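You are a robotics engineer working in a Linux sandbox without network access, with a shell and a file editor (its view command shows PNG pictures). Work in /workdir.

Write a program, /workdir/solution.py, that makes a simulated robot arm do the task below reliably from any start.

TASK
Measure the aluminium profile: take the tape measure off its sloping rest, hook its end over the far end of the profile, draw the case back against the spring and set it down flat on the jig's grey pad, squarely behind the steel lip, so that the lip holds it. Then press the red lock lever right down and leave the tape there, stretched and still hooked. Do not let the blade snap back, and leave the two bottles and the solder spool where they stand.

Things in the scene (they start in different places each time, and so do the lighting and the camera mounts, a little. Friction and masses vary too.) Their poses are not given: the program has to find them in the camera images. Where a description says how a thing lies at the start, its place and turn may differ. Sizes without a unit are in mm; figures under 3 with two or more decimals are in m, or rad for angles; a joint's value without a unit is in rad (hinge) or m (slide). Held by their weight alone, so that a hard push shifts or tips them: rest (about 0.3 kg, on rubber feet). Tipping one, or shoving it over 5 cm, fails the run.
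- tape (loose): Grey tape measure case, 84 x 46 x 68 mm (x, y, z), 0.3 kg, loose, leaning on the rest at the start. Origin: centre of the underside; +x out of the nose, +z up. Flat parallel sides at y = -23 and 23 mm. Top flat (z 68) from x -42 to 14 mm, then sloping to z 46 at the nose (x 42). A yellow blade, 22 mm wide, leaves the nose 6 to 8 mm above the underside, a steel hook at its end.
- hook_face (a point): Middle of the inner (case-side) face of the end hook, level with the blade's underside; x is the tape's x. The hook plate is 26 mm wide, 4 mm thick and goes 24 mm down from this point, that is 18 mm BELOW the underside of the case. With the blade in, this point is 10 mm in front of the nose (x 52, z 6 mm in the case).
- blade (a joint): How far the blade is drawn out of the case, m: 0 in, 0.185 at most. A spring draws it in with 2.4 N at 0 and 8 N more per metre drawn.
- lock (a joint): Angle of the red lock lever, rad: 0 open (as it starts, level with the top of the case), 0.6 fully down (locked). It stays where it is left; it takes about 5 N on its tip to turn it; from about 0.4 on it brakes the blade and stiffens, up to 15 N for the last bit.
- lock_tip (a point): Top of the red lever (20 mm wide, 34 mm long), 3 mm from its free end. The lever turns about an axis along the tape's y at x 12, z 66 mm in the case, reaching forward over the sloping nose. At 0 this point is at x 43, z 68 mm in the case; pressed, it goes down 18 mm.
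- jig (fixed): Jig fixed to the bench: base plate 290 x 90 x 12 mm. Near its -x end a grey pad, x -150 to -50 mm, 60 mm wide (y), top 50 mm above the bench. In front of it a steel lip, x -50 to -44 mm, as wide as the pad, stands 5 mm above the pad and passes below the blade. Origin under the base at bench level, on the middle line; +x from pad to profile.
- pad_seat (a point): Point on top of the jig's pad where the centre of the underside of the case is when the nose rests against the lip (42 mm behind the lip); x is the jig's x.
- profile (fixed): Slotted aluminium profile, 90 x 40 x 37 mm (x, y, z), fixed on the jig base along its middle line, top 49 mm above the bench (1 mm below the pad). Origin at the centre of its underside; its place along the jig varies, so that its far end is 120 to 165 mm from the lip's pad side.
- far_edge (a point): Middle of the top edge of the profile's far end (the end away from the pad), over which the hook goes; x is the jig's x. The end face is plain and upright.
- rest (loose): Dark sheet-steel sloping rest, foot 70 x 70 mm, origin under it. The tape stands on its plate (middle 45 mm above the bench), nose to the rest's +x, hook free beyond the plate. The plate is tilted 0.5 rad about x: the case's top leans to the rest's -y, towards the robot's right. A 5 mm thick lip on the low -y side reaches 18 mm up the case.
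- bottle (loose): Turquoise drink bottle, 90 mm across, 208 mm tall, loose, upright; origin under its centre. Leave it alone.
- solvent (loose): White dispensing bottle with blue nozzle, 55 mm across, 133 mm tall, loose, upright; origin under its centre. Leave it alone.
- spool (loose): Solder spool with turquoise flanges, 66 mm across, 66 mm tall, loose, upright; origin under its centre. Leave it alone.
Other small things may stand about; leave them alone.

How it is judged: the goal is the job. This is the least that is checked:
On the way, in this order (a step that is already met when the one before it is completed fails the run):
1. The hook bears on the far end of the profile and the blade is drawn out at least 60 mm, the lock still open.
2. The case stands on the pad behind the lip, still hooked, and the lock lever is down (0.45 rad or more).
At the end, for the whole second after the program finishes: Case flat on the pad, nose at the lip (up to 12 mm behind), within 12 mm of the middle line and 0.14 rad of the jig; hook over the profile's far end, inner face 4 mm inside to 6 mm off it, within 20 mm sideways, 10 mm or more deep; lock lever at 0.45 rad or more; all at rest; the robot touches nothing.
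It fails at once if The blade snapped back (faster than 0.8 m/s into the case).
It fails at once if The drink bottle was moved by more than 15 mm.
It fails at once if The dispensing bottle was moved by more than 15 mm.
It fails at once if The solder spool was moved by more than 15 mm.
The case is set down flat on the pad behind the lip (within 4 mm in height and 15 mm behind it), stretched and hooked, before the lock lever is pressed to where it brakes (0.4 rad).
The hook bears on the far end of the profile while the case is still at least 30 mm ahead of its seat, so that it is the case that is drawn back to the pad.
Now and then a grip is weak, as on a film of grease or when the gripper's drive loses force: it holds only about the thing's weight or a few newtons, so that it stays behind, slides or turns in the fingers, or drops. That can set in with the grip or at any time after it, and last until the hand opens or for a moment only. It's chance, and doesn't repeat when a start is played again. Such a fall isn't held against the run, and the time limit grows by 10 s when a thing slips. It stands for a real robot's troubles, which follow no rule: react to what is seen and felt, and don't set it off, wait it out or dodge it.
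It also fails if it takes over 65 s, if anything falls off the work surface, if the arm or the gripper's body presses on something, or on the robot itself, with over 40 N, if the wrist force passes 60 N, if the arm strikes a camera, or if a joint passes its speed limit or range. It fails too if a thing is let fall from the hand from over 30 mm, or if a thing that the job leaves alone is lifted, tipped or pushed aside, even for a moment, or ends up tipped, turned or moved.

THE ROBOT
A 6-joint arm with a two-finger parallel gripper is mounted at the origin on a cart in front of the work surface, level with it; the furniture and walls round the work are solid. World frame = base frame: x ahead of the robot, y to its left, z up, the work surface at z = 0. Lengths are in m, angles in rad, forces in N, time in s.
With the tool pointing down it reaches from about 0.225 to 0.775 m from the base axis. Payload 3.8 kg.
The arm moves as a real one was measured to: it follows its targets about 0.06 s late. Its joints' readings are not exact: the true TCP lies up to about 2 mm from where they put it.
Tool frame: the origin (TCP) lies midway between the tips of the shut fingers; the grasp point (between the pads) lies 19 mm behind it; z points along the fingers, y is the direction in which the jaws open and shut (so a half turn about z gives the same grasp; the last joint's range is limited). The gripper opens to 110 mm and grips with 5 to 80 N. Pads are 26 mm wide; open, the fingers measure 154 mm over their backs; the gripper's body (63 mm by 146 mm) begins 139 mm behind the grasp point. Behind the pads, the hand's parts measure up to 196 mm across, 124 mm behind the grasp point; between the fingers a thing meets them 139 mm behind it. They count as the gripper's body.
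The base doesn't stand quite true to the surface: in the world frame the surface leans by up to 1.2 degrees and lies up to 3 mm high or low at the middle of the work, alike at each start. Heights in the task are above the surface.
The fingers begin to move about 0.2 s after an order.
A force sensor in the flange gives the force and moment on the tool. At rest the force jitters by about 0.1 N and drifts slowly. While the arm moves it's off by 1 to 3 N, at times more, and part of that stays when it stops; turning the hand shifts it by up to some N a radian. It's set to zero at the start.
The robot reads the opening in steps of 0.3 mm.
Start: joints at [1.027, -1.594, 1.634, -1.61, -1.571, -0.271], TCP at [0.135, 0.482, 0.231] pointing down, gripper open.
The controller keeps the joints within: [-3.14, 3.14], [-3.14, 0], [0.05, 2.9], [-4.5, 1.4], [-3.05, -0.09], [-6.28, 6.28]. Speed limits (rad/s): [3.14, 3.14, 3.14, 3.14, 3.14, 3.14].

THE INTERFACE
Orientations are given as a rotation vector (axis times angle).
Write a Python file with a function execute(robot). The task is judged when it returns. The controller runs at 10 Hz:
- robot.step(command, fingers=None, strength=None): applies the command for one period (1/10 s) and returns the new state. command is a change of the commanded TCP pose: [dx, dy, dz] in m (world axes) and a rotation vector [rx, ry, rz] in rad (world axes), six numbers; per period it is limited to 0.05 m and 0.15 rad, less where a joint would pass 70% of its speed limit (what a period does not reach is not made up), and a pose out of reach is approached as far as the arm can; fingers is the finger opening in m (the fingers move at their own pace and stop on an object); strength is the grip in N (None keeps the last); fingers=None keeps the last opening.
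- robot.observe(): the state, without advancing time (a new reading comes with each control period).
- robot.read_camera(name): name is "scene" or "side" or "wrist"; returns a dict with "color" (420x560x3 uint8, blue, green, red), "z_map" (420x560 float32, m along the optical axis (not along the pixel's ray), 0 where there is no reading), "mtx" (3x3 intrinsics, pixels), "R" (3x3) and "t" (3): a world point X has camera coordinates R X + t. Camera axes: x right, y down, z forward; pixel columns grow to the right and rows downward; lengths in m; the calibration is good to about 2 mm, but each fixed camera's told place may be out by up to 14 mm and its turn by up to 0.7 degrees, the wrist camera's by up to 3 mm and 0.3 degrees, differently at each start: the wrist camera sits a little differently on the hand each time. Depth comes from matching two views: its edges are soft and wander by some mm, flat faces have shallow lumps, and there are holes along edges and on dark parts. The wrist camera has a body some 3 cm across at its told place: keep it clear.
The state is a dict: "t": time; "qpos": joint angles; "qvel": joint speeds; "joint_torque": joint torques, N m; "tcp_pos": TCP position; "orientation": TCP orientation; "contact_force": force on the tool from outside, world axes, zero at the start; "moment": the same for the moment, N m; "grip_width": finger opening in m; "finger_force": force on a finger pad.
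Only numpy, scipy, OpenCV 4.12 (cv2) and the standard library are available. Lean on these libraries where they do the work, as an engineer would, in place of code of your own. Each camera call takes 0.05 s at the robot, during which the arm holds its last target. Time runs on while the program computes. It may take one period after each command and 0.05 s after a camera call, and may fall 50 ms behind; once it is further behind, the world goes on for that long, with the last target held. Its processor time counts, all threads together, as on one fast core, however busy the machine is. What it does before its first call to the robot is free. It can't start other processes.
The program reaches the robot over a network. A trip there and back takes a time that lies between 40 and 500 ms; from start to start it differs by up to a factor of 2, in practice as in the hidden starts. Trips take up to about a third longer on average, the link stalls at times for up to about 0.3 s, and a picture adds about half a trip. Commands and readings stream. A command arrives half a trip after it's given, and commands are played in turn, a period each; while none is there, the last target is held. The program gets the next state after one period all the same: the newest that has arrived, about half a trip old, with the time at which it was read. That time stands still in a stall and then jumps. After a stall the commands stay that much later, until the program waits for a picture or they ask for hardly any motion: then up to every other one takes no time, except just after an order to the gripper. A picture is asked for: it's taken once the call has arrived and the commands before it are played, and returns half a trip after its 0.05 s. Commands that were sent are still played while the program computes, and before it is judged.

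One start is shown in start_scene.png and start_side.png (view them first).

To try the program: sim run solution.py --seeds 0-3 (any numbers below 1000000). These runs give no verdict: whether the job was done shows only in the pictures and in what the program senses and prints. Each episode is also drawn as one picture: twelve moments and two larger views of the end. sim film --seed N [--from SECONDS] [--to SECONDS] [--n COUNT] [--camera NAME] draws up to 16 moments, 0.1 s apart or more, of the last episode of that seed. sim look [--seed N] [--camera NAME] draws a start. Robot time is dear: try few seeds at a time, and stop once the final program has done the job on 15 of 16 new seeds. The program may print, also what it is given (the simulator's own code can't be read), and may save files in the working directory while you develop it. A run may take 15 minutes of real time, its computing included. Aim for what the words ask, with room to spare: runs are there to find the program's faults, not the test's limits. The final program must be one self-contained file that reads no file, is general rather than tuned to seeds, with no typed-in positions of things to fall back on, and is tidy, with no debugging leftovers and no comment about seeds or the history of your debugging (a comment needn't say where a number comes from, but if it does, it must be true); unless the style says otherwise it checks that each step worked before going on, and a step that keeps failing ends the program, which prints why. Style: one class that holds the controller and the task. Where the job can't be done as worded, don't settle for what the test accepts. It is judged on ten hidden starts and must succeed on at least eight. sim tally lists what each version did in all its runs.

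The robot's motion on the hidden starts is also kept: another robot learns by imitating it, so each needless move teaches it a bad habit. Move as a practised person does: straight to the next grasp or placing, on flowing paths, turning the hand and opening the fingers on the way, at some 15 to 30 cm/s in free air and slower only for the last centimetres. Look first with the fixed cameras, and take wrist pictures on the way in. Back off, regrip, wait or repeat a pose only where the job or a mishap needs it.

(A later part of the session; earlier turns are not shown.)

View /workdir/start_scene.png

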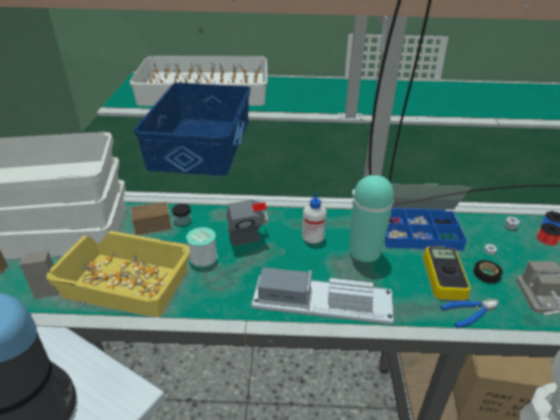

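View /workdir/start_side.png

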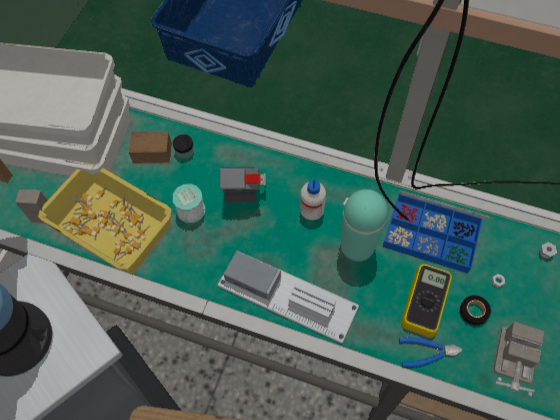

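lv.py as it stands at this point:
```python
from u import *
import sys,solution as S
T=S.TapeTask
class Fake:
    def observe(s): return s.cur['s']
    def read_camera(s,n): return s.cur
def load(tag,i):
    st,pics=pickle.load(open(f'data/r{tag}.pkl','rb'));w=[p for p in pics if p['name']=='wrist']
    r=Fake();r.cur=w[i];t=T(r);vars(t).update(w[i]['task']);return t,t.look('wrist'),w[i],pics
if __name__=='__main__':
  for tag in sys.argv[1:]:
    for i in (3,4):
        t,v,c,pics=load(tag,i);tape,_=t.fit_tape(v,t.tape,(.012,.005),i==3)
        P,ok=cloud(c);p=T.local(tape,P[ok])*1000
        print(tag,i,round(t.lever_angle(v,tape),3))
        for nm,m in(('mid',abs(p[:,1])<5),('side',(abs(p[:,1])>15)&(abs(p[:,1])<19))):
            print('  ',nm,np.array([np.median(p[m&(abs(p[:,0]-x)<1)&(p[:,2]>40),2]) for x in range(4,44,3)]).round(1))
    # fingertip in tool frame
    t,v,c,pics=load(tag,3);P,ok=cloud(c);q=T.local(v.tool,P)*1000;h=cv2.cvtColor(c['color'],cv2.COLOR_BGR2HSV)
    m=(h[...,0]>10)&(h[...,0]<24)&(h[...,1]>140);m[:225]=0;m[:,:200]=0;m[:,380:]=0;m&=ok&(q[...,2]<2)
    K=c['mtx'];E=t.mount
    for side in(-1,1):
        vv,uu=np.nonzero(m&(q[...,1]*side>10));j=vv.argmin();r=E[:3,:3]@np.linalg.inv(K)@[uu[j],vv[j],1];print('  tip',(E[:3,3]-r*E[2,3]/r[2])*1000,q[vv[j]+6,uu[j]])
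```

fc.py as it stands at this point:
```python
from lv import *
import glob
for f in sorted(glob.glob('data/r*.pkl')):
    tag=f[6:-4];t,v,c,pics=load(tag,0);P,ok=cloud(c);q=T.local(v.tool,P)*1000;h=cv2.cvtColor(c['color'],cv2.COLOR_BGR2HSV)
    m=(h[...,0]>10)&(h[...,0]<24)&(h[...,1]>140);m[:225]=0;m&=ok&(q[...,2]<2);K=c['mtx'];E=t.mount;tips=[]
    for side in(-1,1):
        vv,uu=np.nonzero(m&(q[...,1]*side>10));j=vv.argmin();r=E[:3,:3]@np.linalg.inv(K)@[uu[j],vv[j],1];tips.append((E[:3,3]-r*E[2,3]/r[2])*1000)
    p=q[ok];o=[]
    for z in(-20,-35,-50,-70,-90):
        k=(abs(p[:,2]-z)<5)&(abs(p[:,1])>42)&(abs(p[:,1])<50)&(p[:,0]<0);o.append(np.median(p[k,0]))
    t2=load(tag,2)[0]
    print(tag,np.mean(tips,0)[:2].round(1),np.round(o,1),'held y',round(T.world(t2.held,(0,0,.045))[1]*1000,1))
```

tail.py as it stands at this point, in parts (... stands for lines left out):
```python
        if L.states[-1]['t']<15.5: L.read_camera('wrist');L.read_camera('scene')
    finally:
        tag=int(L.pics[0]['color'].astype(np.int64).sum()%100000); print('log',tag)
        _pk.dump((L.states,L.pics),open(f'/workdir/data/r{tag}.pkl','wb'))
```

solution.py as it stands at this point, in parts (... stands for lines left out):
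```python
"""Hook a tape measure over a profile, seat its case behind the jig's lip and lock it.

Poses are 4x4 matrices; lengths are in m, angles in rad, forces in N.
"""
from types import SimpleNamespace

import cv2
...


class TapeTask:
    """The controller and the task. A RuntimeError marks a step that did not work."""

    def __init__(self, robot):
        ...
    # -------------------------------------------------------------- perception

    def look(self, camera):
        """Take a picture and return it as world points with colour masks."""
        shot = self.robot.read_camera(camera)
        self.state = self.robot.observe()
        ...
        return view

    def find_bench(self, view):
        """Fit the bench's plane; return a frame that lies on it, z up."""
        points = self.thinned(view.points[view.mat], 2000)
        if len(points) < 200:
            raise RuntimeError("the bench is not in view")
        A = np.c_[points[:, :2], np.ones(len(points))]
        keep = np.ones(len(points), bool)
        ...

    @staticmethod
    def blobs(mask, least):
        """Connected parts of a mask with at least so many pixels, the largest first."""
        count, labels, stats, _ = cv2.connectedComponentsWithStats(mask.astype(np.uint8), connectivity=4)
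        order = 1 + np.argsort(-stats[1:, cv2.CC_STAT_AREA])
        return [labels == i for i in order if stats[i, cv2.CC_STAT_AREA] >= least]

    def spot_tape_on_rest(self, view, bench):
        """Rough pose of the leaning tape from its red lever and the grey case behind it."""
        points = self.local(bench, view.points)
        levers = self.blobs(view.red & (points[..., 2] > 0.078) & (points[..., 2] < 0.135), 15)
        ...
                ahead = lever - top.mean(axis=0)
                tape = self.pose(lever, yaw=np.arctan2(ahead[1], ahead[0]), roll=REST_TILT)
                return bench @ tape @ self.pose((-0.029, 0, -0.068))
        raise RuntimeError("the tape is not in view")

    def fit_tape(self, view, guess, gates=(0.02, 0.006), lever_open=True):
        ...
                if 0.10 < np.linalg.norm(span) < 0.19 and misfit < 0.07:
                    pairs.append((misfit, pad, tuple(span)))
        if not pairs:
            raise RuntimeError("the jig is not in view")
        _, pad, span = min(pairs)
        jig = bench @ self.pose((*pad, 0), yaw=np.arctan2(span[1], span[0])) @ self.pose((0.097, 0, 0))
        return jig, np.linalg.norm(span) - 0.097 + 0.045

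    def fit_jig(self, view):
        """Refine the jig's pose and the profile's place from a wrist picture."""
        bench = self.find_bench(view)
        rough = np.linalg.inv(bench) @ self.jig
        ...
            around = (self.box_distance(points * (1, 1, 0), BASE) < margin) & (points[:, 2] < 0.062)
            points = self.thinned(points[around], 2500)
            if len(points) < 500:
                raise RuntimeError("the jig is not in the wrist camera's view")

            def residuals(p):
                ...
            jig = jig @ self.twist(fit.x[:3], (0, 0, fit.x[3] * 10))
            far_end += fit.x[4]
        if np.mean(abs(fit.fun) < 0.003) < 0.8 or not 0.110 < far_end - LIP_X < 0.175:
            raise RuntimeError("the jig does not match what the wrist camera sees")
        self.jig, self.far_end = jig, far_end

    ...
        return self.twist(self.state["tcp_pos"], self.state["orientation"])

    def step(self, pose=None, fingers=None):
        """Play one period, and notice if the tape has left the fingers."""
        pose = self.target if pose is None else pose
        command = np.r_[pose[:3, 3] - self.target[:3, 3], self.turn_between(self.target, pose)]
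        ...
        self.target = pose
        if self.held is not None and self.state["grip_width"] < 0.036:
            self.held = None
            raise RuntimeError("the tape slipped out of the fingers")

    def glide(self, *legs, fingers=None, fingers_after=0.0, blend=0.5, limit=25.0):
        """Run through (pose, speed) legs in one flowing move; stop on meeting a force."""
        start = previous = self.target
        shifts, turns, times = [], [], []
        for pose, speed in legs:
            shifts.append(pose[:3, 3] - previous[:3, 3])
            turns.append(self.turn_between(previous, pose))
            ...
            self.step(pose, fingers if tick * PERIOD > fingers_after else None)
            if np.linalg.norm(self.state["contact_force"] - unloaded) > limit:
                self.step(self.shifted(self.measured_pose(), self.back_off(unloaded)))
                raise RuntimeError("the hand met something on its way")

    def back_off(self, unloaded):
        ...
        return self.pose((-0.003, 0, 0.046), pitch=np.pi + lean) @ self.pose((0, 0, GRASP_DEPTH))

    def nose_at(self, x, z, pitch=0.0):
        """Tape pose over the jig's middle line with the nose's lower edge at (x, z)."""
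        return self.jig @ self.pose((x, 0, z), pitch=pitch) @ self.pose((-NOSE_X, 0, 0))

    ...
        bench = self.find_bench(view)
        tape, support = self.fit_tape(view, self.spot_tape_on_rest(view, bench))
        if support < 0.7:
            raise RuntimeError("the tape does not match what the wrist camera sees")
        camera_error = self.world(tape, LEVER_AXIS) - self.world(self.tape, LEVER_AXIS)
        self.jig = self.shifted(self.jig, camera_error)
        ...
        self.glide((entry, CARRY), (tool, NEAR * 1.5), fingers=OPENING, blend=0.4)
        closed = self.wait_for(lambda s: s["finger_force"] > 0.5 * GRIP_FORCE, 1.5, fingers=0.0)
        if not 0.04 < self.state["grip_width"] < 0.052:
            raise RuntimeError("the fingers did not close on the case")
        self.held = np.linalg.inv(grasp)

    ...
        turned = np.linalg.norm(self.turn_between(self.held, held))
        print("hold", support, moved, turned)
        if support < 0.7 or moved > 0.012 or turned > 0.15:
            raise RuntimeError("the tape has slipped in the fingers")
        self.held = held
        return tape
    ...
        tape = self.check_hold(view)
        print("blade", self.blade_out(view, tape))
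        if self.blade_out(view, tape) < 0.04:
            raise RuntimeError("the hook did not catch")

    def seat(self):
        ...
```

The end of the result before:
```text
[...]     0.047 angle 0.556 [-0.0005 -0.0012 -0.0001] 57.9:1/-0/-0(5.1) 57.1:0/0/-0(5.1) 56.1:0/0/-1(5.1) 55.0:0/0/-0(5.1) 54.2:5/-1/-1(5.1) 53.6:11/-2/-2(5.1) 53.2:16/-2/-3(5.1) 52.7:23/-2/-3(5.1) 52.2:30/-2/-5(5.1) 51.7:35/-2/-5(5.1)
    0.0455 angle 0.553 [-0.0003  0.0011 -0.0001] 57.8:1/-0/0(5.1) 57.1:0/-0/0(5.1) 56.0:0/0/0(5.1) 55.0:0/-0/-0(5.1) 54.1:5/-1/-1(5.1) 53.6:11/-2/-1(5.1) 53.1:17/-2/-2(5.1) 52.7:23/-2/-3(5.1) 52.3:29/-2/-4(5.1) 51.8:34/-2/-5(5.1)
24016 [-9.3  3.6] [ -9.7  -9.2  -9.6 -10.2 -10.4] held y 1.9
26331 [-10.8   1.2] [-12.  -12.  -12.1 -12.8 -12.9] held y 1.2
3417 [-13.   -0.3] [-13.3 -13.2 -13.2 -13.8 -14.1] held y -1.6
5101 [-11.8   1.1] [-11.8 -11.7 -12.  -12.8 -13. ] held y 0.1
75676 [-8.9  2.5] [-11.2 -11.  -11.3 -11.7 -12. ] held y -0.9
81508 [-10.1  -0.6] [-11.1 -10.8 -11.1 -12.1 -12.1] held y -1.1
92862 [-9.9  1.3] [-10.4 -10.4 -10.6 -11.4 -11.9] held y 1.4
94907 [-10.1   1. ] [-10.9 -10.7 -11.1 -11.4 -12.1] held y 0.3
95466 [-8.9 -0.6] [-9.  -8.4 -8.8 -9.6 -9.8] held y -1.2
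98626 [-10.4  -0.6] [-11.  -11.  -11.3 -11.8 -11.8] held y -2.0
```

```bash
cd /workdir; cat > fc.py <<'E'
from lv import *
from scipy import ndimage
import glob
def ang(t,v,tape):
    p=t.local(tape,v.points[ndimage.binary_erosion(v.red)])-S.LEVER_AXIS;r=np.hypot(p[:,0],p[:,2])
    p=p[(abs(p[:,1])<.007)&(p[:,0]>0)&(r>.005)&(r<.029)];return -np.arctan(np.polyfit(p[:,0],p[:,2],1)[0]),len(p)
for f in sorted(glob.glob('data/r*.pkl')):
    tag=f[6:-4];t,v,c,pics=load(tag,0);p=T.local(v.tool,v.points[v.solid]);p=p[(p[:,2]>-.055)&(p[:,2]<-.015)];h=c['s']['grip_width']/2
    fr=p[(abs(abs(p[:,1])-h-.007)<.003)&(p[:,0]<0),0]
    ins=[np.median(p[(abs(p[:,0]-.002)<.005)&(abs(p[:,1]*s-h)<.008),1]) for s in(-1,1)]
    t2=load(tag,2)[0];t1,v1=load(tag,1)[:2];d=np.linalg.inv(t2.jig)@t1.jig
    o=[]
    for i in(3,4):
        t,v,c,_=load(tag,i);tape,_=t.fit_tape(v,t.tape,(.012,.005),i==3);o+=[t.lever_angle(v,tape),*ang(t,v,tape)]
    hs=cv2.cvtColor(c['color'],cv2.COLOR_BGR2HSV)[::2,::2];q=T.local(tape,v.points.reshape(-1,3));k=((abs(q[:,1])<.015)&(abs(q[:,0]+.015)<.02)&(abs(q[:,2]-.068)<.003)).reshape(210,280)
    b=((abs(q[:,1])<.005)&(abs(q[:,0]-.1)<.03)&(abs(q[:,2]-.007)<.005)).reshape(210,280)
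    print(tag,'front %.1f'%(np.median(fr)*1e3),len(fr),'mid %.1f'%(np.mean(ins)*1e3),'held %.1f'%(T.world(t2.held,(0,0,.06))[1]*1000),'jig err',(d[:3,3]*1e3).round(),round(d[1,0],3),round((t1.far_end-t2.far_end)*1e3),np.round(o,2),'sat',np.percentile(hs[k][:,1],95) if k.any() else 0,'hue',np.median(hs[b][:,0]) if b.any() else 0)
E
python3 fc.py 2>&1 | grep -v -i warn
```

```text
24016 front -9.4 184 mid 2.3 held 1.9 jig err [ 0. -2.  5.] 0.018 -3 [ -0.01  -0.01 192.     0.51   0.54 105.  ] sat 9.0 hue 26.0
26331 front -12.0 187 mid 0.5 held 1.2 jig err [5. 2. 7.] 0.037 -3 [ -0.02  -0.01 200.     0.48   0.5  120.  ] sat 23.0 hue 29.0
Traceback (most recent call last):
  File "/workdir/fc.py", line 14, in <module>
    t,v,c,_=load(tag,i);tape,_=t.fit_tape(v,t.tape,(.012,.005),i==3);o+=[t.lever_angle(v,tape),*ang(t,v,tape)]
                                                                         ~~~~~~~~~~~~~^^^^^^^^
  File "/workdir/solution.py", line 272, in lever_angle
    raise RuntimeError("the lock lever is not in view")
RuntimeError: the lock lever is not in view
```

```bash
cd /workdir; cp solution.py v1.py; cat > solution.py <<'E'
"""Hook a tape measure over a profile, seat its case behind the jig's lip and lock it.

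Poses are 4x4 matrices; lengths are in m, angles in rad, forces in N.
A fixed camera gives the rough layout; the wrist camera refines it on the way in.
"""
from itertools import product
from types import SimpleNamespace

import cv2
import numpy as np
from scipy import ndimage
from scipy.optimize import least_squares
from scipy.spatial.transform import Rotation

PERIOD = 0.1
FAST, CARRY, STEADY, NEAR, CREEP = 0.28, 0.2, 0.13, 0.07, 0.008  # m/s
TURN_RATE = 1.1  # rad/s
ATTEMPTS = 4

# Boxes are (low corner, high corner) in the tape's or the jig's frame.
CASE = ((-0.042, -0.023, 0.0), (0.042, 0.023, 0.068))
LEVER = ((0.012, -0.010, 0.064), (0.046, 0.010, 0.068))
HOOK = ((0.042, -0.013, -0.018), (0.056, 0.013, 0.009))
BASE = ((-0.160, -0.045, -0.05), (0.130, 0.045, 0.012))
PAD = ((-0.150, -0.030, -0.05), (-0.050, 0.030, 0.050))
LIP = ((-0.050, -0.030, -0.05), (-0.044, 0.030, 0.055))
PROFILE = ((-0.090, -0.020, -0.05), (0.0, 0.020, 0.049))  # x from its far end

NOSE_X, HOOK_DROP = 0.042, 0.018
LIP_X, LIP_TOP, PAD_TOP, PROFILE_TOP = -0.050, 0.055, 0.050, 0.049
CASE_MIDDLE = (0.0, 0.0, 0.034)
LEVER_AXIS = np.array([0.012, 0.0, 0.066])
LEVER_MIDDLE = np.array([0.029, 0.0, 0.068])
REST_TILT = 0.5
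DIP = 0.07  # nose-down pitch that keeps the hook deep while the case clears the lip

GRIP_FORCE = 60.0
PRESS_FORCE = 19.0
OPENING, WIDE_OPEN = 0.078, 0.11
PRESS_OPENING = 0.010  # one fingertip on each half of the lever
GRASP_DEPTH = 0.019
FINGER_FRONT = -0.011  # tool x at which the wrist camera should see the fingers' near faces
WRIST_BEHIND_TCP = 0.341
WRIST_RADIUS = (0.34, 0.76)  # any nearer, the elbow leans back into the furniture
SWING_HEIGHT = 0.33  # the fingertips clear the furniture round the start
SEARCH_HEIGHT = 0.25  # the fingertips clear the bottles
CARRY_HEIGHT = 0.115  # of the case: the hook clears the spool and the jig
UP = np.array([0.0, 0.0, 1.0])


class TapeTask:
    """The controller and the task. A RuntimeError marks a step that did not work."""

    def __init__(self, robot):
        self.robot = robot
        self.state = robot.observe()
        self.target = self.measured_pose()
        self.mount = None                 # wrist camera in the tool frame, as told
        self.mount_error = np.zeros(3)    # by how much it sees things displaced, tool frame
        self.tape = None                  # tape in the world, where it last stood
        self.held = None                  # tape in the tool frame, while gripped
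        self.jig = None
        self.far_end = None               # x of the profile's far end in the jig frame
        self.jig_measured = False         # whether the wrist camera has refined the two
        self.obstacles = None

    # ---------------------------------------------------------------- geometry

    @staticmethod
    def pose(xyz=(0, 0, 0), yaw=0.0, pitch=0.0, roll=0.0):
        T = np.eye(4)
        T[:3, :3] = Rotation.from_euler("ZYX", [yaw, pitch, roll]).as_matrix()
        T[:3, 3] = xyz
        return T

    @staticmethod
    def twist(shift, rotvec):
        T = np.eye(4)
        T[:3, :3] = cv2.Rodrigues(np.asarray(rotvec, float))[0]
        T[:3, 3] = shift
        return T

    @staticmethod
    def placed(T, position):
        T = T.copy()
        T[:3, 3] = position
        return T

    def shifted(self, T, shift):
        return self.placed(T, T[:3, 3] + shift)

    def turned(self, T, rotvec, pivot):
        """T turned about a point of the world."""
        return self.twist(pivot, rotvec) @ self.shifted(T, -pivot)

    @staticmethod
    def local(T, points):
        return (points - T[:3, 3]) @ T[:3, :3]

    @staticmethod
    def world(T, points):
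        return np.asarray(points) @ T[:3, :3].T + T[:3, 3]

    @staticmethod
    def turn_between(A, B):
        return Rotation.from_matrix(B[:3, :3] @ A[:3, :3].T).as_rotvec()

    @staticmethod
    def heading(T):
        return np.arctan2(T[1, 0], T[0, 0])

    @staticmethod
    def thinned(points, count):
        return points[np.linspace(0, len(points) - 1, min(count, len(points))).astype(int)]

    @staticmethod
    def box_distance(points, box):
        """Signed distance from points to a box, negative inside."""
        d = np.maximum(np.asarray(box[0]) - points, points - np.asarray(box[1]))
        deepest = np.maximum(np.maximum(d[:, 0], d[:, 1]), d[:, 2])
        out = np.maximum(d, 0)
        return np.sqrt(np.einsum("ij,ij->i", out, out)) + np.minimum(deepest, 0)

    def case_distance(self, points):
        sloping_nose = (points[:, 0] - 0.014) * 0.618 + (points[:, 2] - 0.068) * 0.786
        return np.maximum(self.box_distance(points, CASE), sloping_nose)

    def jig_distance(self, points, far_end):
        """Signed distance to the jig, the profile or the bench under them."""
        parts = [self.box_distance(points, box) for box in (BASE, PAD, LIP)]
        parts.append(self.box_distance(points - (far_end, 0, 0), PROFILE))
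        return np.minimum.reduce(parts + [points[:, 2]])

    def clearance(self, tool, opening):
        """Room round the hand at a pose, counted up to 2 cm; negative if the arm can't go there."""
        wrist = self.world(tool, (0, 0, -WRIST_BEHIND_TCP))
        if not WRIST_RADIUS[0] < np.hypot(*wrist[:2]) < WRIST_RADIUS[1]:
            return -1.0
        half = opening / 2
        points = self.local(tool, self.obstacles)
        camera = np.linalg.norm(points - self.mount[:3, 3], axis=1) - 0.03
        points[:, 1] = abs(points[:, 1])
        tips = ((-0.013, half, -0.04), (0.013, half + 0.012, 0.0))
        fingers = ((-0.018, half, -0.143), (0.018, half + 0.022, -0.04))
        body = ((-0.032, -0.098, -0.30), (0.032, 0.098, -0.143))
        return min(0.02, camera.min(), *(self.box_distance(points, box).min() for box in (tips, fingers, body)))

    def nose_at(self, x, z, pitch=0.0):
        """Tape pose over the jig's middle line with the nose's lower edge at (x, z)."""
        return self.jig @ self.pose((x, 0, z), pitch=pitch) @ self.pose((-NOSE_X, 0, 0))

    def nose_on_jig(self, tape):
        return self.local(self.jig, self.world(tape, (NOSE_X, 0, 0)))

    def tool_for(self, tape):
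        return tape @ np.linalg.inv(self.held)

    def entry_to(self, tool):
        """Where the fingertips are just clear of the case, on their way to or from a grasp."""
        return self.shifted(tool @ self.pose((0, 0, -0.04)), 0.015 * UP)

    # -------------------------------------------------------------- perception

    def look(self, camera):
        """Take a picture and return it as world points with colour masks."""
        shot = self.robot.read_camera(camera)
        self.state = self.robot.observe()
        eye = np.eye(4)
        eye[:3, :3] = shot["R"].T
        eye[:3, 3] = -shot["R"].T @ shot["t"]
        tool, stride = None, 1
        if camera == "wrist":
            if self.mount is None:
                self.mount = np.linalg.inv(self.measured_pose()) @ eye
            tool, stride = eye @ np.linalg.inv(self.mount), 2
            eye = self.shifted(eye, -tool[:3, :3] @ self.mount_error)
        depth = shot["z_map"][::stride, ::stride].copy()
        rows, cols = stride * np.indices(depth.shape)
        K = shot["mtx"]
        rays = np.dstack([(cols - K[0, 2]) / K[0, 0], (rows - K[1, 2]) / K[1, 1], np.ones(depth.shape)])
        points = self.world(eye, (rays * depth[..., None]).reshape(-1, 3)).reshape(rays.shape)
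        hue, sat, val = cv2.split(cv2.cvtColor(shot["color"][::stride, ::stride].copy(), cv2.COLOR_BGR2HSV))
        radius = np.hypot(points[..., 0], points[..., 1])
        valid = (depth > 0) & (points[..., 0] > 0.2) & (radius > 0.25) & (radius < 0.85)
        depth_jump = cv2.morphologyEx(cv2.medianBlur(depth, 3), cv2.MORPH_GRADIENT, np.ones((3, 3)))
        return SimpleNamespace(
            points=points, tool=tool, solid=valid & (depth_jump < 0.02),
            grey=valid & (sat < 75),
            red=valid & ((hue < 7) | (hue > 172)) & (sat > 130) & (val > 40),
            yellow=valid & (hue > 13) & (hue < 38) & (sat > 110),
            mat=valid & (hue > 75) & (hue < 95) & (sat > 100) & (abs(points[..., 2]) < 0.045))

    def calibrate_mount(self, view):
        """Find the wrist camera's offset on the hand from where it sees the open fingers."""
        half = self.state["grip_width"] / 2
        x, y, z = self.local(view.tool, view.points[view.solid]).T
        band = (z > -0.055) & (z < -0.015)
        front = x[band & (abs(abs(y) - half - 0.007) < 0.003) & (x < 0)]
        inner = [y[band & (abs(x - 0.002) < 0.005) & (abs(side * y - half) < 0.008)] for side in (-1, 1)]
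        if min(len(front), *map(len, inner)) > 10:
            error = np.array([np.median(front) - FINGER_FRONT, np.mean([np.median(face) for face in inner]), 0])
            self.mount_error = np.clip(error, -0.005, 0.005)
            view.points -= view.tool[:3, :3] @ self.mount_error

    @staticmethod
    def blobs(mask, least):
        """Connected parts of a mask with at least so many pixels, the largest first."""
        _, labels, stats, _ = cv2.connectedComponentsWithStats(mask.astype(np.uint8), connectivity=4)
        order = 1 + np.argsort(-stats[1:, cv2.CC_STAT_AREA])
        return [labels == i for i in order if stats[i, cv2.CC_STAT_AREA] >= least]

    def find_bench(self, view):
        """Fit the bench's plane; return a frame that lies on it, z up."""
        points = self.thinned(view.points[view.mat], 2000)
        if len(points) < 200:
            raise RuntimeError("the bench is not in view")
        A = np.c_[points[:, :2], np.ones(len(points))]
        keep = np.ones(len(points), bool)
        for tolerance in (0.012, 0.006, 0.003, 0.003):
            a, b, c = np.linalg.lstsq(A[keep], points[keep, 2], rcond=None)[0]
            keep = abs(A @ (a, b, c) - points[:, 2]) < tolerance
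        return self.pose((0, 0, c), pitch=-np.arctan(a), roll=np.arctan(b))

    def spot_tape_on_rest(self, view, bench):
        """Rough pose of the leaning tape from its red lever and the grey case behind it."""
        points = self.local(bench, view.points)
        high = points[view.grey & (points[..., 2] > 0.08)]
        for blob in self.blobs(view.red & (points[..., 2] > 0.078) & (points[..., 2] < 0.135), 15):
            lever = np.median(points[blob], axis=0)
            top = high[np.linalg.norm(high - lever, axis=1) < 0.08]
            if len(top) > blob.sum():
                ahead = lever - top.mean(axis=0)
                at_lever = self.pose(lever, yaw=np.arctan2(ahead[1], ahead[0]), roll=REST_TILT)
                return bench @ at_lever @ self.pose(-LEVER_MIDDLE)
        raise RuntimeError("the tape is not in view")

    def fit_tape(self, view, guess, gates=(0.015, 0.005), with_lever=True):
        """Fit the case, and the open lever, to the points near a guess; None if they don't match."""
        middle = self.world(guess, CASE_MIDDLE)
        grey, red = (points[np.linalg.norm(points - middle, axis=1) < 0.09]
                     for points in (view.points[view.grey & view.solid], view.points[view.red & view.solid]))
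        tape = guess
        for gate in gates:
            case = self.local(tape, grey)
            case = self.thinned(case[(abs(self.case_distance(case)) < gate) & (case[:, 2] > 0.022)], 500)
            lever = self.local(tape, red)
            lever = self.thinned(lever[self.box_distance(lever, LEVER) < 2 * gate], 150 if with_lever else 0)
            if len(case) < 100 or (with_lever and len(lever) == 0):
                return None

            def residuals(p):
                move = self.twist(p[:3], p[3:] * 20)
                return np.r_[self.case_distance(self.local(move, case)),
                             self.box_distance(self.local(move, lever), LEVER), 0.02 * p]

            fit = least_squares(residuals, np.zeros(6), loss="soft_l1", f_scale=0.001,
                                x_scale=0.005, max_nfev=12, ftol=1e-3)
            tape = tape @ self.twist(fit.x[:3], fit.x[3:] * 20)
        return tape if np.mean(abs(fit.fun) < 0.002) > 0.75 else None

    def search_tape(self, view, attitudes):
        """Find the tape however it lies: try each attitude at each red patch, refine the best."""
        def score(tape, points, tolerance):
            distance = self.case_distance(self.local(tape, points))
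            return np.sum(abs(distance) < tolerance) - 3 * np.sum(distance < -tolerance)

        grey = view.points[view.grey & view.solid][::4]
        grey = grey[self.jig_distance(self.local(self.jig, grey), self.far_end) > 0.006]
        guesses = []
        for blob in self.blobs(view.red, 8)[:4]:
            lever = np.median(view.points[blob], axis=0)
            near = grey[np.linalg.norm(grey - lever, axis=1) < 0.1]
            for attitude in attitudes:
                tape = self.placed(attitude, lever - attitude[:3, :3] @ LEVER_MIDDLE)
                guesses.append((score(tape, near, 0.008), tape))
        guesses.sort(key=lambda guess: -guess[0])
        fits = [self.fit_tape(view, tape) for _, tape in guesses[:6]]
        return max((tape for tape in fits if tape is not None), key=lambda tape: score(tape, grey, 0.002),
                   default=None)

    def spot_jig(self, view, bench):
        """Rough pose of the jig, and x of the far end, from the pad's and the profile's tops."""
        points = self.local(bench, view.points)
        level = ndimage.binary_opening(view.grey & (points[..., 2] > 0.033) & (points[..., 2] < 0.062))
        tops = [cv2.minAreaRect(points[blob][:, :2].astype(np.float32)) for blob in self.blobs(level, 200)]
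        pairs = []
        for (pad, pad_size, _), (profile, profile_size, _) in product(tops, tops):
            span = np.subtract(profile, pad)
            misfit = abs(np.r_[sorted(pad_size), sorted(profile_size)] - (0.060, 0.106, 0.040, 0.090)).sum()
            if 0.10 < np.linalg.norm(span) < 0.19 and misfit < 0.07:
                pairs.append((misfit, pad, tuple(span)))
        if not pairs:
            raise RuntimeError("the jig is not in view")
        _, pad, span = min(pairs)
        pad_middle = (PAD[0][0] + LIP[1][0]) / 2
        jig = bench @ self.pose((*pad, 0), yaw=np.arctan2(span[1], span[0])) @ self.pose((-pad_middle, 0, 0))
        return jig, pad_middle + np.linalg.norm(span) - PROFILE[0][0] / 2

    def fit_jig(self, view):
        """Refine the jig's pose and the profile's place from a wrist picture."""
        bench = self.find_bench(view)
        rough = np.linalg.inv(bench) @ self.jig
        jig = bench @ self.pose((*rough[:2, 3], 0), yaw=self.heading(rough))
        far_end = self.far_end
        seen = view.points[view.solid & (view.grey | view.mat)]
        for margin, scale in ((0.025, 0.004), (0.008, 0.001)):
            points = self.local(jig, seen)
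            around = (self.box_distance(points * (1, 1, 0), BASE) < margin) & (points[:, 2] < 0.062)
            points = self.thinned(points[around], 2500)
            if len(points) < 500:
                raise RuntimeError("the jig is not in the wrist camera's view")

            def residuals(p):
                moved = self.local(self.twist(p[:3], (0, 0, p[3] * 10)), points)
                return np.r_[self.jig_distance(moved, far_end + p[4]), 0.05 * p]

            fit = least_squares(residuals, np.zeros(5), loss="soft_l1", f_scale=scale,
                                x_scale=0.005, max_nfev=12, ftol=1e-3)
            jig = jig @ self.twist(fit.x[:3], (0, 0, fit.x[3] * 10))
            far_end += fit.x[4]
        if np.mean(abs(fit.fun) < 0.003) < 0.8 or not 0.110 < far_end - LIP_X < 0.175:
            raise RuntimeError("the jig does not match what the wrist camera sees")
        self.jig, self.far_end, self.jig_measured = jig, far_end, True

    def standing_things(self, view, bench, tape):
        """Points on everything that rises from the bench, but for the tape and its rest."""
        points = view.points[view.solid]
        height = self.local(bench, points)[:, 2]
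        points = points[(height > 0.025) & (height < 0.24)]
        if view.tool is not None:
            points = points[self.local(view.tool, points)[:, 2] > 0.012]
        tape_and_rest = ((-0.056, -0.038, -0.06), (0.068, 0.038, 0.082))
        points = points[self.box_distance(self.local(tape, points), tape_and_rest) > 0]
        cells = np.floor(points / 0.008).astype(np.int64) @ (1, 1000, 1000000)
        return points[np.unique(cells, return_index=True)[1]]

    def is_stretched(self, view, tape):
        """Whether yellow blade shows well in front of the nose."""
        ahead = ((NOSE_X + 0.02, -0.015, -0.005), (NOSE_X + 0.2, 0.015, 0.02))
        return np.sum(self.box_distance(self.local(tape, view.points[view.yellow]), ahead) < 0) > 30

    def is_seated(self, tape):
        """Whether the case stands flat and square on the pad, its nose at the lip."""
        x, y, z = self.nose_on_jig(tape)
        roll, pitch, yaw = abs(self.turn_between(self.jig, tape) @ self.jig[:3, :3])
        return (-0.008 < x - LIP_X < 0.003 and abs(y) < 0.008 and abs(z - PAD_TOP) < 0.003
                and max(roll, pitch) < 0.06 and yaw < 0.09)

    def lever_angle(self, view, tape):
        """The lock lever's angle, from the slope of its top."""
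        x, y, z = (self.local(tape, view.points[ndimage.binary_erosion(view.red)]) - LEVER_AXIS).T
        top = (abs(y) < 0.007) & (x > 0.004) & (np.hypot(x, z) < 0.029)
        if top.sum() < 15:
            raise RuntimeError("the lock lever is not in view")
        return -np.arctan(np.polyfit(x[top], z[top], 1)[0])

    # ------------------------------------------------------------------ motion

    def measured_pose(self):
        return self.twist(self.state["tcp_pos"], self.state["orientation"])

    def step(self, pose=None, fingers=None):
        """Play one period, and notice if the tape has left the fingers."""
        pose = self.target if pose is None else pose
        command = np.r_[pose[:3, 3] - self.target[:3, 3], self.turn_between(self.target, pose)]
        self.state = self.robot.step(command, fingers, GRIP_FORCE)
        self.target = pose
        if self.held is not None and self.state["grip_width"] < 0.036:
            self.held = None
            raise RuntimeError("the tape slipped out of the fingers")

    def glide(self, *legs, fingers=None, fingers_after=0.0, blend=0.4, limit=20.0, watch_grip=False):
        """Run through (pose, speed) legs in one flowing move; stop on meeting a force.

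        Each leg is a ramp in time, smoothed over `blend` seconds so that it flows into the next.
        """
        start = previous = self.target
        shifts, turns, times = [], [], []
        for pose, speed in legs:
            shifts.append(pose[:3, 3] - previous[:3, 3])
            turns.append(self.turn_between(previous, pose))
            times.append(max(np.linalg.norm(shifts[-1]) / speed, np.linalg.norm(turns[-1]) / TURN_RATE, 1e-3))
            previous = pose
        begins = np.cumsum(times) - times
        delays = np.linspace(0, blend, 17)[1:-1]
        weights = np.hanning(17)[1:-1]
        ticks = int(np.ceil((sum(times) + 0.85 * blend) / PERIOD))
        unloaded = self.state["contact_force"]
        for tick in range(1, ticks + 1):
            elapsed = tick * PERIOD if tick < ticks else np.inf
            ramps = np.clip((elapsed - delays[:, None] - begins) / times, 0, 1)
            pose = start
            for share, shift, turn in zip(np.average(ramps, axis=0, weights=weights), shifts, turns):
                pose = self.shifted(self.turned(pose, share * turn, pose[:3, 3]), share * shift)
            self.step(pose, fingers if elapsed > fingers_after else None)
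            push = self.state["contact_force"] - unloaded
            if np.linalg.norm(push) > limit:
                self.step(self.shifted(self.measured_pose(), 0.004 * push / np.linalg.norm(push)))
                raise RuntimeError("the hand met something on its way")
            if watch_grip and self.state["finger_force"] < 0.2 * GRIP_FORCE:
                raise RuntimeError("the grip has gone weak")

    def feel(self, direction, reach, unloaded, speed=CREEP):
        """Creep along a direction up to a light touch; return whether there was one."""
        for _ in range(int(np.ceil(reach / (speed * PERIOD)))):
            self.step(self.shifted(self.target, direction * speed * PERIOD))
            if (unloaded - self.state["contact_force"]) @ direction > 3.5:
                overshoot = (self.target[:3, 3] - self.state["tcp_pos"]) @ direction
                self.step(self.shifted(self.target, -0.8 * overshoot * direction))
                return True
        return False

    def wait_for(self, done, fingers):
        """Give the fingers an order and wait until the state meets a condition."""
        for _ in range(int(1.5 / PERIOD)):
            self.step(fingers=fingers)
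            if done(self.state):
                return True
        return False

    def grip(self, tool, opening, width):
        """Reach in to a tool pose and close on the tape, which is so wide there."""
        self.glide((self.entry_to(tool), CARRY), (tool, STEADY), fingers=opening, limit=12.0)
        closed = self.wait_for(lambda state: state["finger_force"] > 0.5 * GRIP_FORCE, fingers=0.0)
        if not closed or abs(self.state["grip_width"] - width) > 0.007:
            raise RuntimeError("the fingers did not close firmly on the case")
        self.held = np.linalg.inv(tool) @ self.tape

    def release(self):
        self.tape, self.held = self.target @ self.held, None
        width = self.state["grip_width"]
        if not self.wait_for(lambda state: state["grip_width"] > width + 0.004, fingers=width + 0.02):
            raise RuntimeError("the fingers did not open")

    # ----------------------------------------------------------------- the job

    def survey(self):
        """Find the tape, the jig and the things round them with a fixed camera."""
        for camera in ("side", "scene"):
            view = self.look(camera)
            try:
                bench = self.find_bench(view)
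                self.tape = self.spot_tape_on_rest(view, bench)
                self.jig, self.far_end = self.spot_jig(view, bench)
            except RuntimeError as reason:
                problem = reason
                continue
            self.obstacles = self.standing_things(view, bench, self.tape)
            return
        raise problem

    def swing_to_tape(self):
        """Rise from the start and swing round the base to above the tape, turning the hand on the way."""
        above = self.tape @ self.pose((0, 0, 0.04), roll=-0.6 * REST_TILT) @ self.pose((0, 0, 0.13), pitch=np.pi)
        risen = self.placed(self.target, (*self.target[:2, 3], SWING_HEIGHT))
        bearing = np.arctan2(above[1, 3], above[0, 3]) - np.arctan2(risen[1, 3], risen[0, 3])
        legs = [(risen, FAST)]
        for share, sink in ((0.25, 0.0), (0.5, 0.0), (0.75, 0.04)):
            place = self.world(self.pose(yaw=share * bearing), risen[:3, 3] * (1.1, 1.1, 1) - sink * UP)
            legs.append((self.placed(self.twist(place, share * self.turn_between(risen, above)) @ risen, place), FAST))
        self.glide(*legs, (above, FAST), fingers=OPENING, fingers_after=1.0, blend=0.5, limit=25.0)

    def sight_tape(self):
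        """Measure the tape with the wrist camera, and correct the fixed camera's layout by it."""
        view = self.look("wrist")
        self.calibrate_mount(view)
        bench = self.find_bench(view)
        tape = self.fit_tape(view, self.spot_tape_on_rest(view, bench), gates=(0.02, 0.01, 0.005))
        if tape is None:
            raise RuntimeError("the tape does not match what the wrist camera sees")
        correction = self.world(tape, LEVER_MIDDLE) - self.world(self.tape, LEVER_MIDDLE)
        self.tape = tape
        self.jig = self.shifted(self.jig, correction)
        self.obstacles = np.r_[self.obstacles + correction, self.standing_things(view, bench, tape)]

    def pick(self):
        """Grip the case's sides, camera over the nose, leaning the hand only as far as room demands."""
        places = (self.tape, self.nose_at(self.far_end, LIP_TOP), self.nose_at(LIP_X, PAD_TOP))
        options = []
        for lean in (0.0, -0.15, 0.15, -0.3, 0.3, -0.45):
            grasp = self.pose((-0.003, 0, 0.046), pitch=np.pi + lean) @ self.pose((0, 0, GRASP_DEPTH))
            options.append((min(self.clearance(place @ grasp, OPENING) for place in places), lean, grasp))
            if options[-1][0] > 0.015:
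                break
        room, _, grasp = max(options, key=lambda option: option[0] - 0.01 * abs(option[1]))
        if room < -0.005:
            raise RuntimeError("there is no room for the hand at the tape")
        self.grip(self.tape @ grasp, OPENING, 2 * CASE[1][1])

    def check_hold(self, view, slack):
        """Measure how the tape sits in the fingers; it may have moved by `slack` at most."""
        tape = self.fit_tape(view, view.tool @ self.held)
        if tape is None:
            raise RuntimeError("the tape has slipped in the fingers")
        before, self.held = self.held, np.linalg.inv(view.tool) @ tape
        moved = np.linalg.norm(self.world(self.held, CASE_MIDDLE) - self.world(before, CASE_MIDDLE))
        if moved > slack or np.linalg.norm(self.turn_between(before, self.held)) > 14 * slack:
            raise RuntimeError("the tape has slipped in the fingers")
        return tape

    def carry(self):
        """Lift the tape and bring it over the pad, where the wrist camera sees lip and profile past it."""
        eye = (np.linalg.inv(self.held) @ self.mount)[:3, 3]
        hidden_to = max(x + (x - eye[0]) * (z + CARRY_HEIGHT - PAD_TOP) / (eye[2] - z)
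                        for x, _, z in (HOOK[1], LEVER[1]))
        lookout = self.nose_at(LIP_X - 0.02 - hidden_to + NOSE_X, CARRY_HEIGHT)
        clear = self.entry_to(self.target)
        lifted = self.shifted(clear, UP * max(0.0, CARRY_HEIGHT - 0.015 - (clear @ self.held)[2, 3]))
        self.glide((clear, STEADY), (lifted, CARRY), (self.tool_for(lookout), CARRY), watch_grip=True)
        view = self.look("wrist")
        self.fit_jig(view)
        self.check_hold(view, slack=0.006)

    def draw(self, *lead_in):
        """Draw the case back over the lip, and see that the blade came out."""
        over_profile = self.nose_at(LIP_X + 0.05, LIP_TOP + 0.005, DIP)
        behind_lip = self.nose_at(LIP_X - 0.008, LIP_TOP + 0.006, DIP)
        legs = [*lead_in, (behind_lip, STEADY)]
        if self.nose_on_jig(lead_in[-1][0])[0] > LIP_X + 0.05:
            legs.insert(-1, (over_profile, STEADY))
        self.glide(*((self.tool_for(tape), speed) for tape, speed in legs), limit=15.0, watch_grip=True)
        view = self.look("wrist")
        if not self.is_stretched(view, self.check_hold(view, slack=0.012)):
            raise RuntimeError("the hook did not catch")
        if np.linalg.norm(self.tool_for(behind_lip)[:3, 3] - self.target[:3, 3]) > 0.003:
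            self.glide((self.tool_for(behind_lip), NEAR), blend=0.2)

    def hook_and_draw(self):
        """Lower the hook a centimetre beyond the far end, ease it on and draw back."""
        lead_in = [(self.nose_at(self.far_end, PROFILE_TOP + 0.005, DIP), NEAR),
                   (self.nose_at(self.far_end - 0.018, PROFILE_TOP + 0.005, DIP), 0.05)]
        if self.nose_on_jig(self.target @ self.held)[2] > PROFILE_TOP + HOOK_DROP:
            lead_in.insert(0, (self.nose_at(self.far_end, PROFILE_TOP + HOOK_DROP + 0.016, DIP), CARRY))
        self.draw(*lead_in)

    def seat(self):
        """Lower the case flat, ease it against the lip and down on the pad, and let go."""
        unloaded = self.state["contact_force"]
        self.glide((self.tool_for(self.nose_at(LIP_X - 0.0045, PAD_TOP + 0.002)), 0.05), blend=0.3)
        self.feel(self.jig[:3, 0], 0.007, unloaded)
        if not self.feel(-self.jig[:3, 2], 0.007, unloaded):
            raise RuntimeError("the case did not meet the pad")
        self.release()

    def over_lever(self, height):
        """Tool pose with the fingertips' rear corners over the outer part of the lever."""
        return self.tape @ self.pose((0.043, 0, height), pitch=np.pi)

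    def inspect(self):
        """See that the case is seated and stretched; return the lever's angle."""
        view = self.look("wrist")
        tape = self.fit_tape(view, self.tape, with_lever=False)
        if tape is None or not self.is_seated(tape) or not self.is_stretched(view, tape):
            raise RuntimeError("the tape is not stretched and seated behind the lip")
        self.tape = tape
        return self.lever_angle(view, tape)

    def press(self, force):
        """Push the lever down, ever slower as it stiffens, up to a force; then open and rise."""
        up = self.jig[:3, 2]
        unloaded = self.state["contact_force"]
        if not self.wait_for(lambda state: state["grip_width"] < 0.04, fingers=PRESS_OPENING):
            raise RuntimeError("the fingers did not close")
        self.glide((self.over_lever(0.071), NEAR), (self.over_lever(0.059), 0.04), blend=0.3)
        for _ in range(int(3.0 / PERIOD)):
            short = force - (self.state["contact_force"] - unloaded) @ up
            if short < 1.0 or self.local(self.tape, self.target[:3, 3])[2] < 0.044:
                break
            self.step(self.shifted(self.target, -up * np.clip(0.00011 * short, 0.0003, 0.0014)))
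        self.glide((self.shifted(self.target, 0.005 * up), 0.03), (self.over_lever(0.14), CARRY),
                   fingers=OPENING, blend=0.3, limit=45.0)

    def lock(self):
        """Rise off the case, check its seat, and press the lever until it is seen to be down."""
        clear = self.placed(self.target, (*self.target[:2, 3], self.world(self.tape, (0, 0, 0.078))[2]))
        legs = [(clear, STEADY)] if clear[2, 3] > self.target[2, 3] else []
        self.glide(*legs, (self.over_lever(0.088), STEADY), blend=0.3)
        self.inspect()
        for force in (PRESS_FORCE, PRESS_FORCE + 5):
            self.press(force)
            angle = self.inspect()
            if angle > 0.54:
                return angle
        raise RuntimeError(f"the lock lever went down only {angle:.2f} rad")

    # ---------------------------------------------------------------- mishaps

    def put_down(self):
        """Set a badly held tape on the profile, or back where it stood, to grip it afresh."""
        view = self.look("wrist")
        tape = self.search_tape(view, [view.tool @ self.held @ self.pose(pitch=pitch)
                                       for pitch in np.arange(-1.2, 1.3, 0.15)])
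        if tape is not None:
            self.held = np.linalg.inv(view.tool) @ tape
        tape = self.target @ self.held
        x, _, z = self.nose_on_jig(tape)
        stretched = self.is_stretched(view, tape)
        if stretched and x < LIP_X - 0.002:
            self.seat()
            return
        if stretched:
            route = [self.nose_at(x, LIP_TOP + 0.005, DIP), self.nose_at(self.far_end - 0.015, LIP_TOP, DIP),
                     self.nose_at(self.far_end - 0.004, PROFILE_TOP + 0.003)]
        else:
            stand = self.nose_at(self.far_end - 0.002, PROFILE_TOP) if self.jig_measured else self.tape
            route = [stand @ self.pose((0, 0, 0.003))]
            if np.linalg.norm((tape - stand)[:2, 3]) > 0.015:
                route[:0] = [self.shifted(tape, UP * max(0.0, 0.1 - z)), stand @ self.pose((0, 0, 0.04))]
        speeds = [STEADY] * (len(route) - 1) + [NEAR]
        self.glide(*zip(map(self.tool_for, route), speeds))
        self.feel(-route[-1][:3, 2], 0.025, self.state["contact_force"], speed=2 * CREEP)
        self.release()

    def find_tape_again(self):
        """Open, rise and look for the tape wherever it has come to lie; return whether it is stretched."""
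        attitudes = [self.pose(yaw=yaw, pitch=pitch, roll=roll)
                     for yaw in np.arange(0, 2 * np.pi, np.pi / 10)
                     for pitch, roll in ((0, 0), (-0.2, 0), (0, REST_TILT), (0, -REST_TILT),
                                         (0, np.pi / 2), (0, -np.pi / 2), (-np.pi / 2, 0))]
        opening = max(OPENING, self.state["grip_width"])
        clear = self.entry_to(self.target)
        overhead = self.pose((*clear[:2, 3], SEARCH_HEIGHT), yaw=self.heading(clear) + np.pi, pitch=np.pi)
        self.glide((clear, STEADY), (overhead, CARRY), fingers=opening, limit=30.0)
        view = self.look("wrist")
        tape = self.search_tape(view, attitudes)
        if tape is None:
            tape = self.search_tape(self.look("side"), attitudes)
        if tape is None:
            raise RuntimeError("the tape cannot be found")
        middle = self.world(tape, CASE_MIDDLE)
        if tape[2, 2] > 0.7:
            overhead = self.pose(yaw=self.heading(tape), pitch=np.pi)
        closer = self.placed(overhead, (*middle[:2], SEARCH_HEIGHT))
        lower = self.placed(closer, middle + 0.13 * UP)
        legs = [(closer, CARRY)] + [(lower, CARRY)] * bool(self.clearance(lower, opening) > 0.015)
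        self.glide(*legs)
        view = self.look("wrist")
        tape = self.search_tape(view, [tape] + attitudes)
        if tape is None:
            raise RuntimeError("the tape cannot be found")
        self.tape = tape
        return self.is_stretched(view, tape)

    def stand_up(self):
        """Turn a fallen tape upright: grip it along a level axis, lift it and roll the hand about that."""
        on_side = abs(self.tape[2, 1]) > 0.7
        axis = self.tape[:3, 0 if on_side else 1]
        top = self.tape[:3, 2]
        angle = np.arctan2(axis @ np.cross(top, UP), top @ UP)
        if abs(angle) > 2.0:
            raise RuntimeError("the tape lies upside down")
        pivot = self.world(self.tape, (0, 0.006 * np.sign(self.tape[2, 1]) * on_side, CASE_MIDDLE[2]))
        opening, width = (WIDE_OPEN, 2 * CASE[1][0]) if on_side else (OPENING, 2 * CASE[1][1])
        standing = pivot + UP * (CASE_MIDDLE[2] + HOOK_DROP - CASE[1][1] + 0.003) * on_side
        options = []
        for share, side, yaw in product((0.5, 0.35, 0.65), (1, -1), (0, 1, -1, 2, -2, 3)):
            down = Rotation.from_rotvec(-share * angle * axis).apply(axis * axis[2] - UP)
            down /= np.linalg.norm(down)
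            start = np.eye(4)
            start[:3] = np.c_[np.cross(side * axis, down), side * axis, down, pivot + GRASP_DEPTH * down]
            end = self.turned(self.turned(start, angle * axis, pivot), yaw * UP, pivot)
            end = self.shifted(end, standing - pivot)
            room = min(self.clearance(pose, opening) for pose in (start, self.entry_to(start), end))
            effort = np.linalg.norm(self.turn_between(self.target, start)) + abs(yaw)
            options.append((room - 0.002 * effort, room, start, end))
        _, room, start, end = max(options, key=lambda option: option[0])
        if room < -0.005:
            raise RuntimeError("there is no room to stand the tape up")
        self.glide((self.shifted(self.entry_to(start), 0.06 * UP), CARRY), fingers=opening)
        self.grip(start, opening, width)
        self.glide((self.shifted(start, 0.05 * UP), STEADY), (self.shifted(end, 0.04 * UP), STEADY),
                   (self.shifted(end, 0.008 * UP), NEAR))
        self.feel(-UP, 0.035, self.state["contact_force"], speed=2 * CREEP)
        self.release()

    def take_up_again(self):
        """After a mishap, bring the tape to its seat from wherever it now is."""
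        if self.held is not None:
            self.put_down()
        stretched = self.find_tape_again()
        if self.tape[2, 2] < 0.7:
            self.stand_up()
            stretched = self.find_tape_again()
        if self.tape[2, 2] < 0.7:
            raise RuntimeError("the tape did not stay upright")
        if stretched and self.is_seated(self.tape):
            return
        self.pick()
        x, y, z = self.nose_on_jig(self.tape)
        if stretched:
            self.draw((self.shifted(self.tape, UP * max(0.0, LIP_TOP + 0.005 - z)), NEAR))
        else:
            on_profile = abs(x - self.far_end) < 0.015 and abs(y) < 0.015 and z > PROFILE_TOP - 0.005
            if not (on_profile and self.jig_measured):
                self.carry()
            self.hook_and_draw()
        self.seat()

    def run(self):
        try:
            self.survey()
            self.swing_to_tape()
        except RuntimeError as reason:
            print(f"Stopped: {reason}.")
            return
        for attempt in range(ATTEMPTS):
            try:
                if attempt == 0:
                    self.sight_tape()
                    self.pick()
                    self.carry()
                    self.hook_and_draw()
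                    self.seat()
                else:
                    self.take_up_again()
                angle = self.lock()
            except RuntimeError as reason:
                print(f"At {self.state['t']:.1f} s: {reason}.")
                continue
            x, y, _ = 1000 * (self.nose_on_jig(self.tape) - (LIP_X, 0, 0))
            print(f"Done: nose {-x:.1f} mm behind the lip and {abs(y):.1f} mm off the middle line, lever at "
                  f"{angle:.2f} rad, far end {1000 * (self.far_end - LIP_X):.0f} mm from the lip.")
            return
        print(f"Stopped: the job failed {ATTEMPTS} times.")


def execute(robot):
    TapeTask(robot).run()
E
cat > tail.py <<'E'

import pickle as _pk
FAULT=None
class _Log:
    def __init__(s,r): s.r=r; s.states=[]; s.pics=[]; s.n=0; s.fault=None
    def observe(s): return s.r.observe()
    def step(s,c,f=None,st=None):
        if s.task.held is not None or s.n: s.n+=1
        if s.fault:
            f,st=s.fault(s,f,st)
        o=s.r.step(c,f,st); s.states.append(dict(o,cmd=np.array(c),f=f,tgt=s.task.target[:3,3].copy())); return o
    def read_camera(s,n):
        o=s.r.read_camera(n); s.pics.append(dict(o,name=n,s=s.r.observe(),k=len(s.states),task={k:v for k,v in vars(s.task).items() if k not in('robot',)})); return o
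def execute(robot):
    np.set_printoptions(precision=4,suppress=True,linewidth=150)
    L=_Log(robot); L.task=TapeTask(L); L.fault=FAULT
    try: L.task.run()
    finally:
        tag=int(L.pics[0]['color'].astype(np.int64).sum()%100000); print('log',tag,L.task.mount_error,len(L.pics),'pics')
        _pk.dump((L.states,L.pics),open(f'/workdir/data/r{tag}.pkl','wb'))
E
cat > off2.py <<'E'
from lv import *
import glob,time
for f in sorted(glob.glob('data/r*.pkl')):
    tag=f[6:-4];o=[]
    for i in range(5):
        t,v,c,pics=load(tag,i)
        att=[t.pose(yaw=yaw,pitch=p,roll=r) for yaw in np.arange(0,2*np.pi,np.pi/10) for p,r in ((0,0),(-.2,0),(0,.5),(0,-.5),(0,np.pi/2),(0,-np.pi/2),(-np.pi/2,0))]
        t0=time.process_time();a=t.search_tape(v,att);dt=time.process_time()-t0
        ref=load(tag,1)[0].tape if i==0 else v.tool@t.held if t.held is not None else t.tape
        o.append('none' if a is None else '%.1f/%.2f(%.2f)'%(np.linalg.norm((a-ref)[:3,3])*1e3,np.linalg.norm(t.turn_between(a,ref)),dt))
        if i==3: o.append(str(t.inspect().round(2)))
    t,v,c,pics=load(tag,1);t.robot.cur=pics[0];a=t.search_tape(t.look('side'),att);o.append('side none' if a is None else 'side %.0f/%.2f'%(np.linalg.norm((a-t.tape)[:3,3])*1e3,np.linalg.norm(t.turn_between(a,t.tape))))
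    print(tag,*o)
E
OMP_NUM_THREADS=1 python3 off2.py; cat solution.py tail.py > dev.py; sim run dev.py --seeds 14-17
```

```text
24016 0.1/0.00(0.14) 1.9/0.00(0.15) 0.4/0.02(0.15) 1.4/0.01(0.13) -0.02 2.2/0.08(0.13) side none
26331 0.0/0.00(0.12) 1.5/0.01(0.13) 0.9/0.02(0.14) 1.0/0.01(0.13) -0.03 3.7/0.08(0.14) side none
3417 0.3/0.01(0.13) 1.7/0.00(0.15) 0.7/0.03(0.14) 1.5/0.02(0.12) -0.02 none side none
5101 0.0/0.00(0.12) 0.5/0.01(0.15) 0.8/0.01(0.14) 1.4/0.01(0.15) -0.02 none side none
75676 0.1/0.00(0.13) 1.4/0.02(0.13) 0.8/0.02(0.15) 1.8/0.01(0.14) -0.04 2.0/0.09(0.13) side none
81508 0.0/0.00(0.15) 0.9/0.02(0.15) 1.0/0.01(0.15) 0.9/0.03(0.15) -0.03 2.7/0.11(0.14) side none
92862 0.0/0.00(0.13) 1.0/0.02(0.13) 0.7/0.02(0.15) 1.4/0.01(0.11) -0.04 2.0/0.09(0.13) side none
94907 0.1/0.00(0.12) 0.8/0.01(0.15) 0.3/0.02(0.16) 1.0/0.02(0.13) -0.03 2.1/0.08(0.13) side none
95466 0.2/0.01(0.12) 1.4/0.03(0.13) 0.6/0.02(0.12) 2.9/0.02(0.13) -0.03 2.5/0.10(0.14) side none
98626 0.4/0.01(0.12) 2.3/0.01(0.12) 0.9/0.01(0.13) 1.5/0.01(0.09) -0.02 0.3/0.03(0.12) side none
seed 14: ran (18.12 s, 0.06 s of it while the program computed)
  peaks (forces smoothed over 0.04 s; joint_speed as a share of its limit): {'wrist_N': 22.4, 'joint_speed': 0.33}
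  printed:
    Done: nose 2.4 mm behind the lip and 2.1 mm off the middle line, lever at 0.56 rad, far end 148 mm from the lip.
    log 39103 [ 0.0016 -0.      0.    ] 6 pics
seed 15: ran (22.88 s, 0.06 s of it while the program computed)
  peaks (forces smoothed over 0.04 s; joint_speed as a share of its limit): {'wrist_N': 27.33, 'joint_speed': 0.33}
  printed:
    Done: nose -0.1 mm behind the lip and 4.2 mm off the middle line, lever at 0.56 rad, far end 147 mm from the lip.
    log 68651 [-0.0004  0.003   0.    ] 7 pics
seed 16: ran (18.57 s, 0.05 s of it while the program computed)
  peaks (forces smoothed over 0.04 s; joint_speed as a share of its limit): {'wrist_N': 29.71, 'joint_speed': 0.26}
  printed:
    Done: nose 1.2 mm behind the lip and 2.1 mm off the middle line, lever at 0.58 rad, far end 129 mm from the lip.
    log 98654 [0.0017 0.0008 0.    ] 6 pics
seed 17: ran (33.32 s, 0.3 s of it while the program computed)
  peaks (forces smoothed over 0.04 s; joint_speed as a share of its limit): {'wrist_N': 25.11, 'joint_speed': 0.34}
  printed:
    At 6.5 s: the tape slipped out of the fingers.
    At 11.3 s: the tape slipped out of the fingers.
    Done: nose 0.8 mm behind the lip and 3.3 mm off the middle line, lever at 0.58 rad, far end 133 mm from the lip.
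    log 25645 [-0.0015  0.0007  0.    ] 11 pics
seed 14 drawn, picture: /workdir/pics/film_30_14.png
seed 15 drawn, picture: /workdir/pics/film_30_15.png
seed 16 drawn, picture: /workdir/pics/film_30_16.png
seed 17 drawn, picture: /workdir/pics/film_30_17.png
4 run
```

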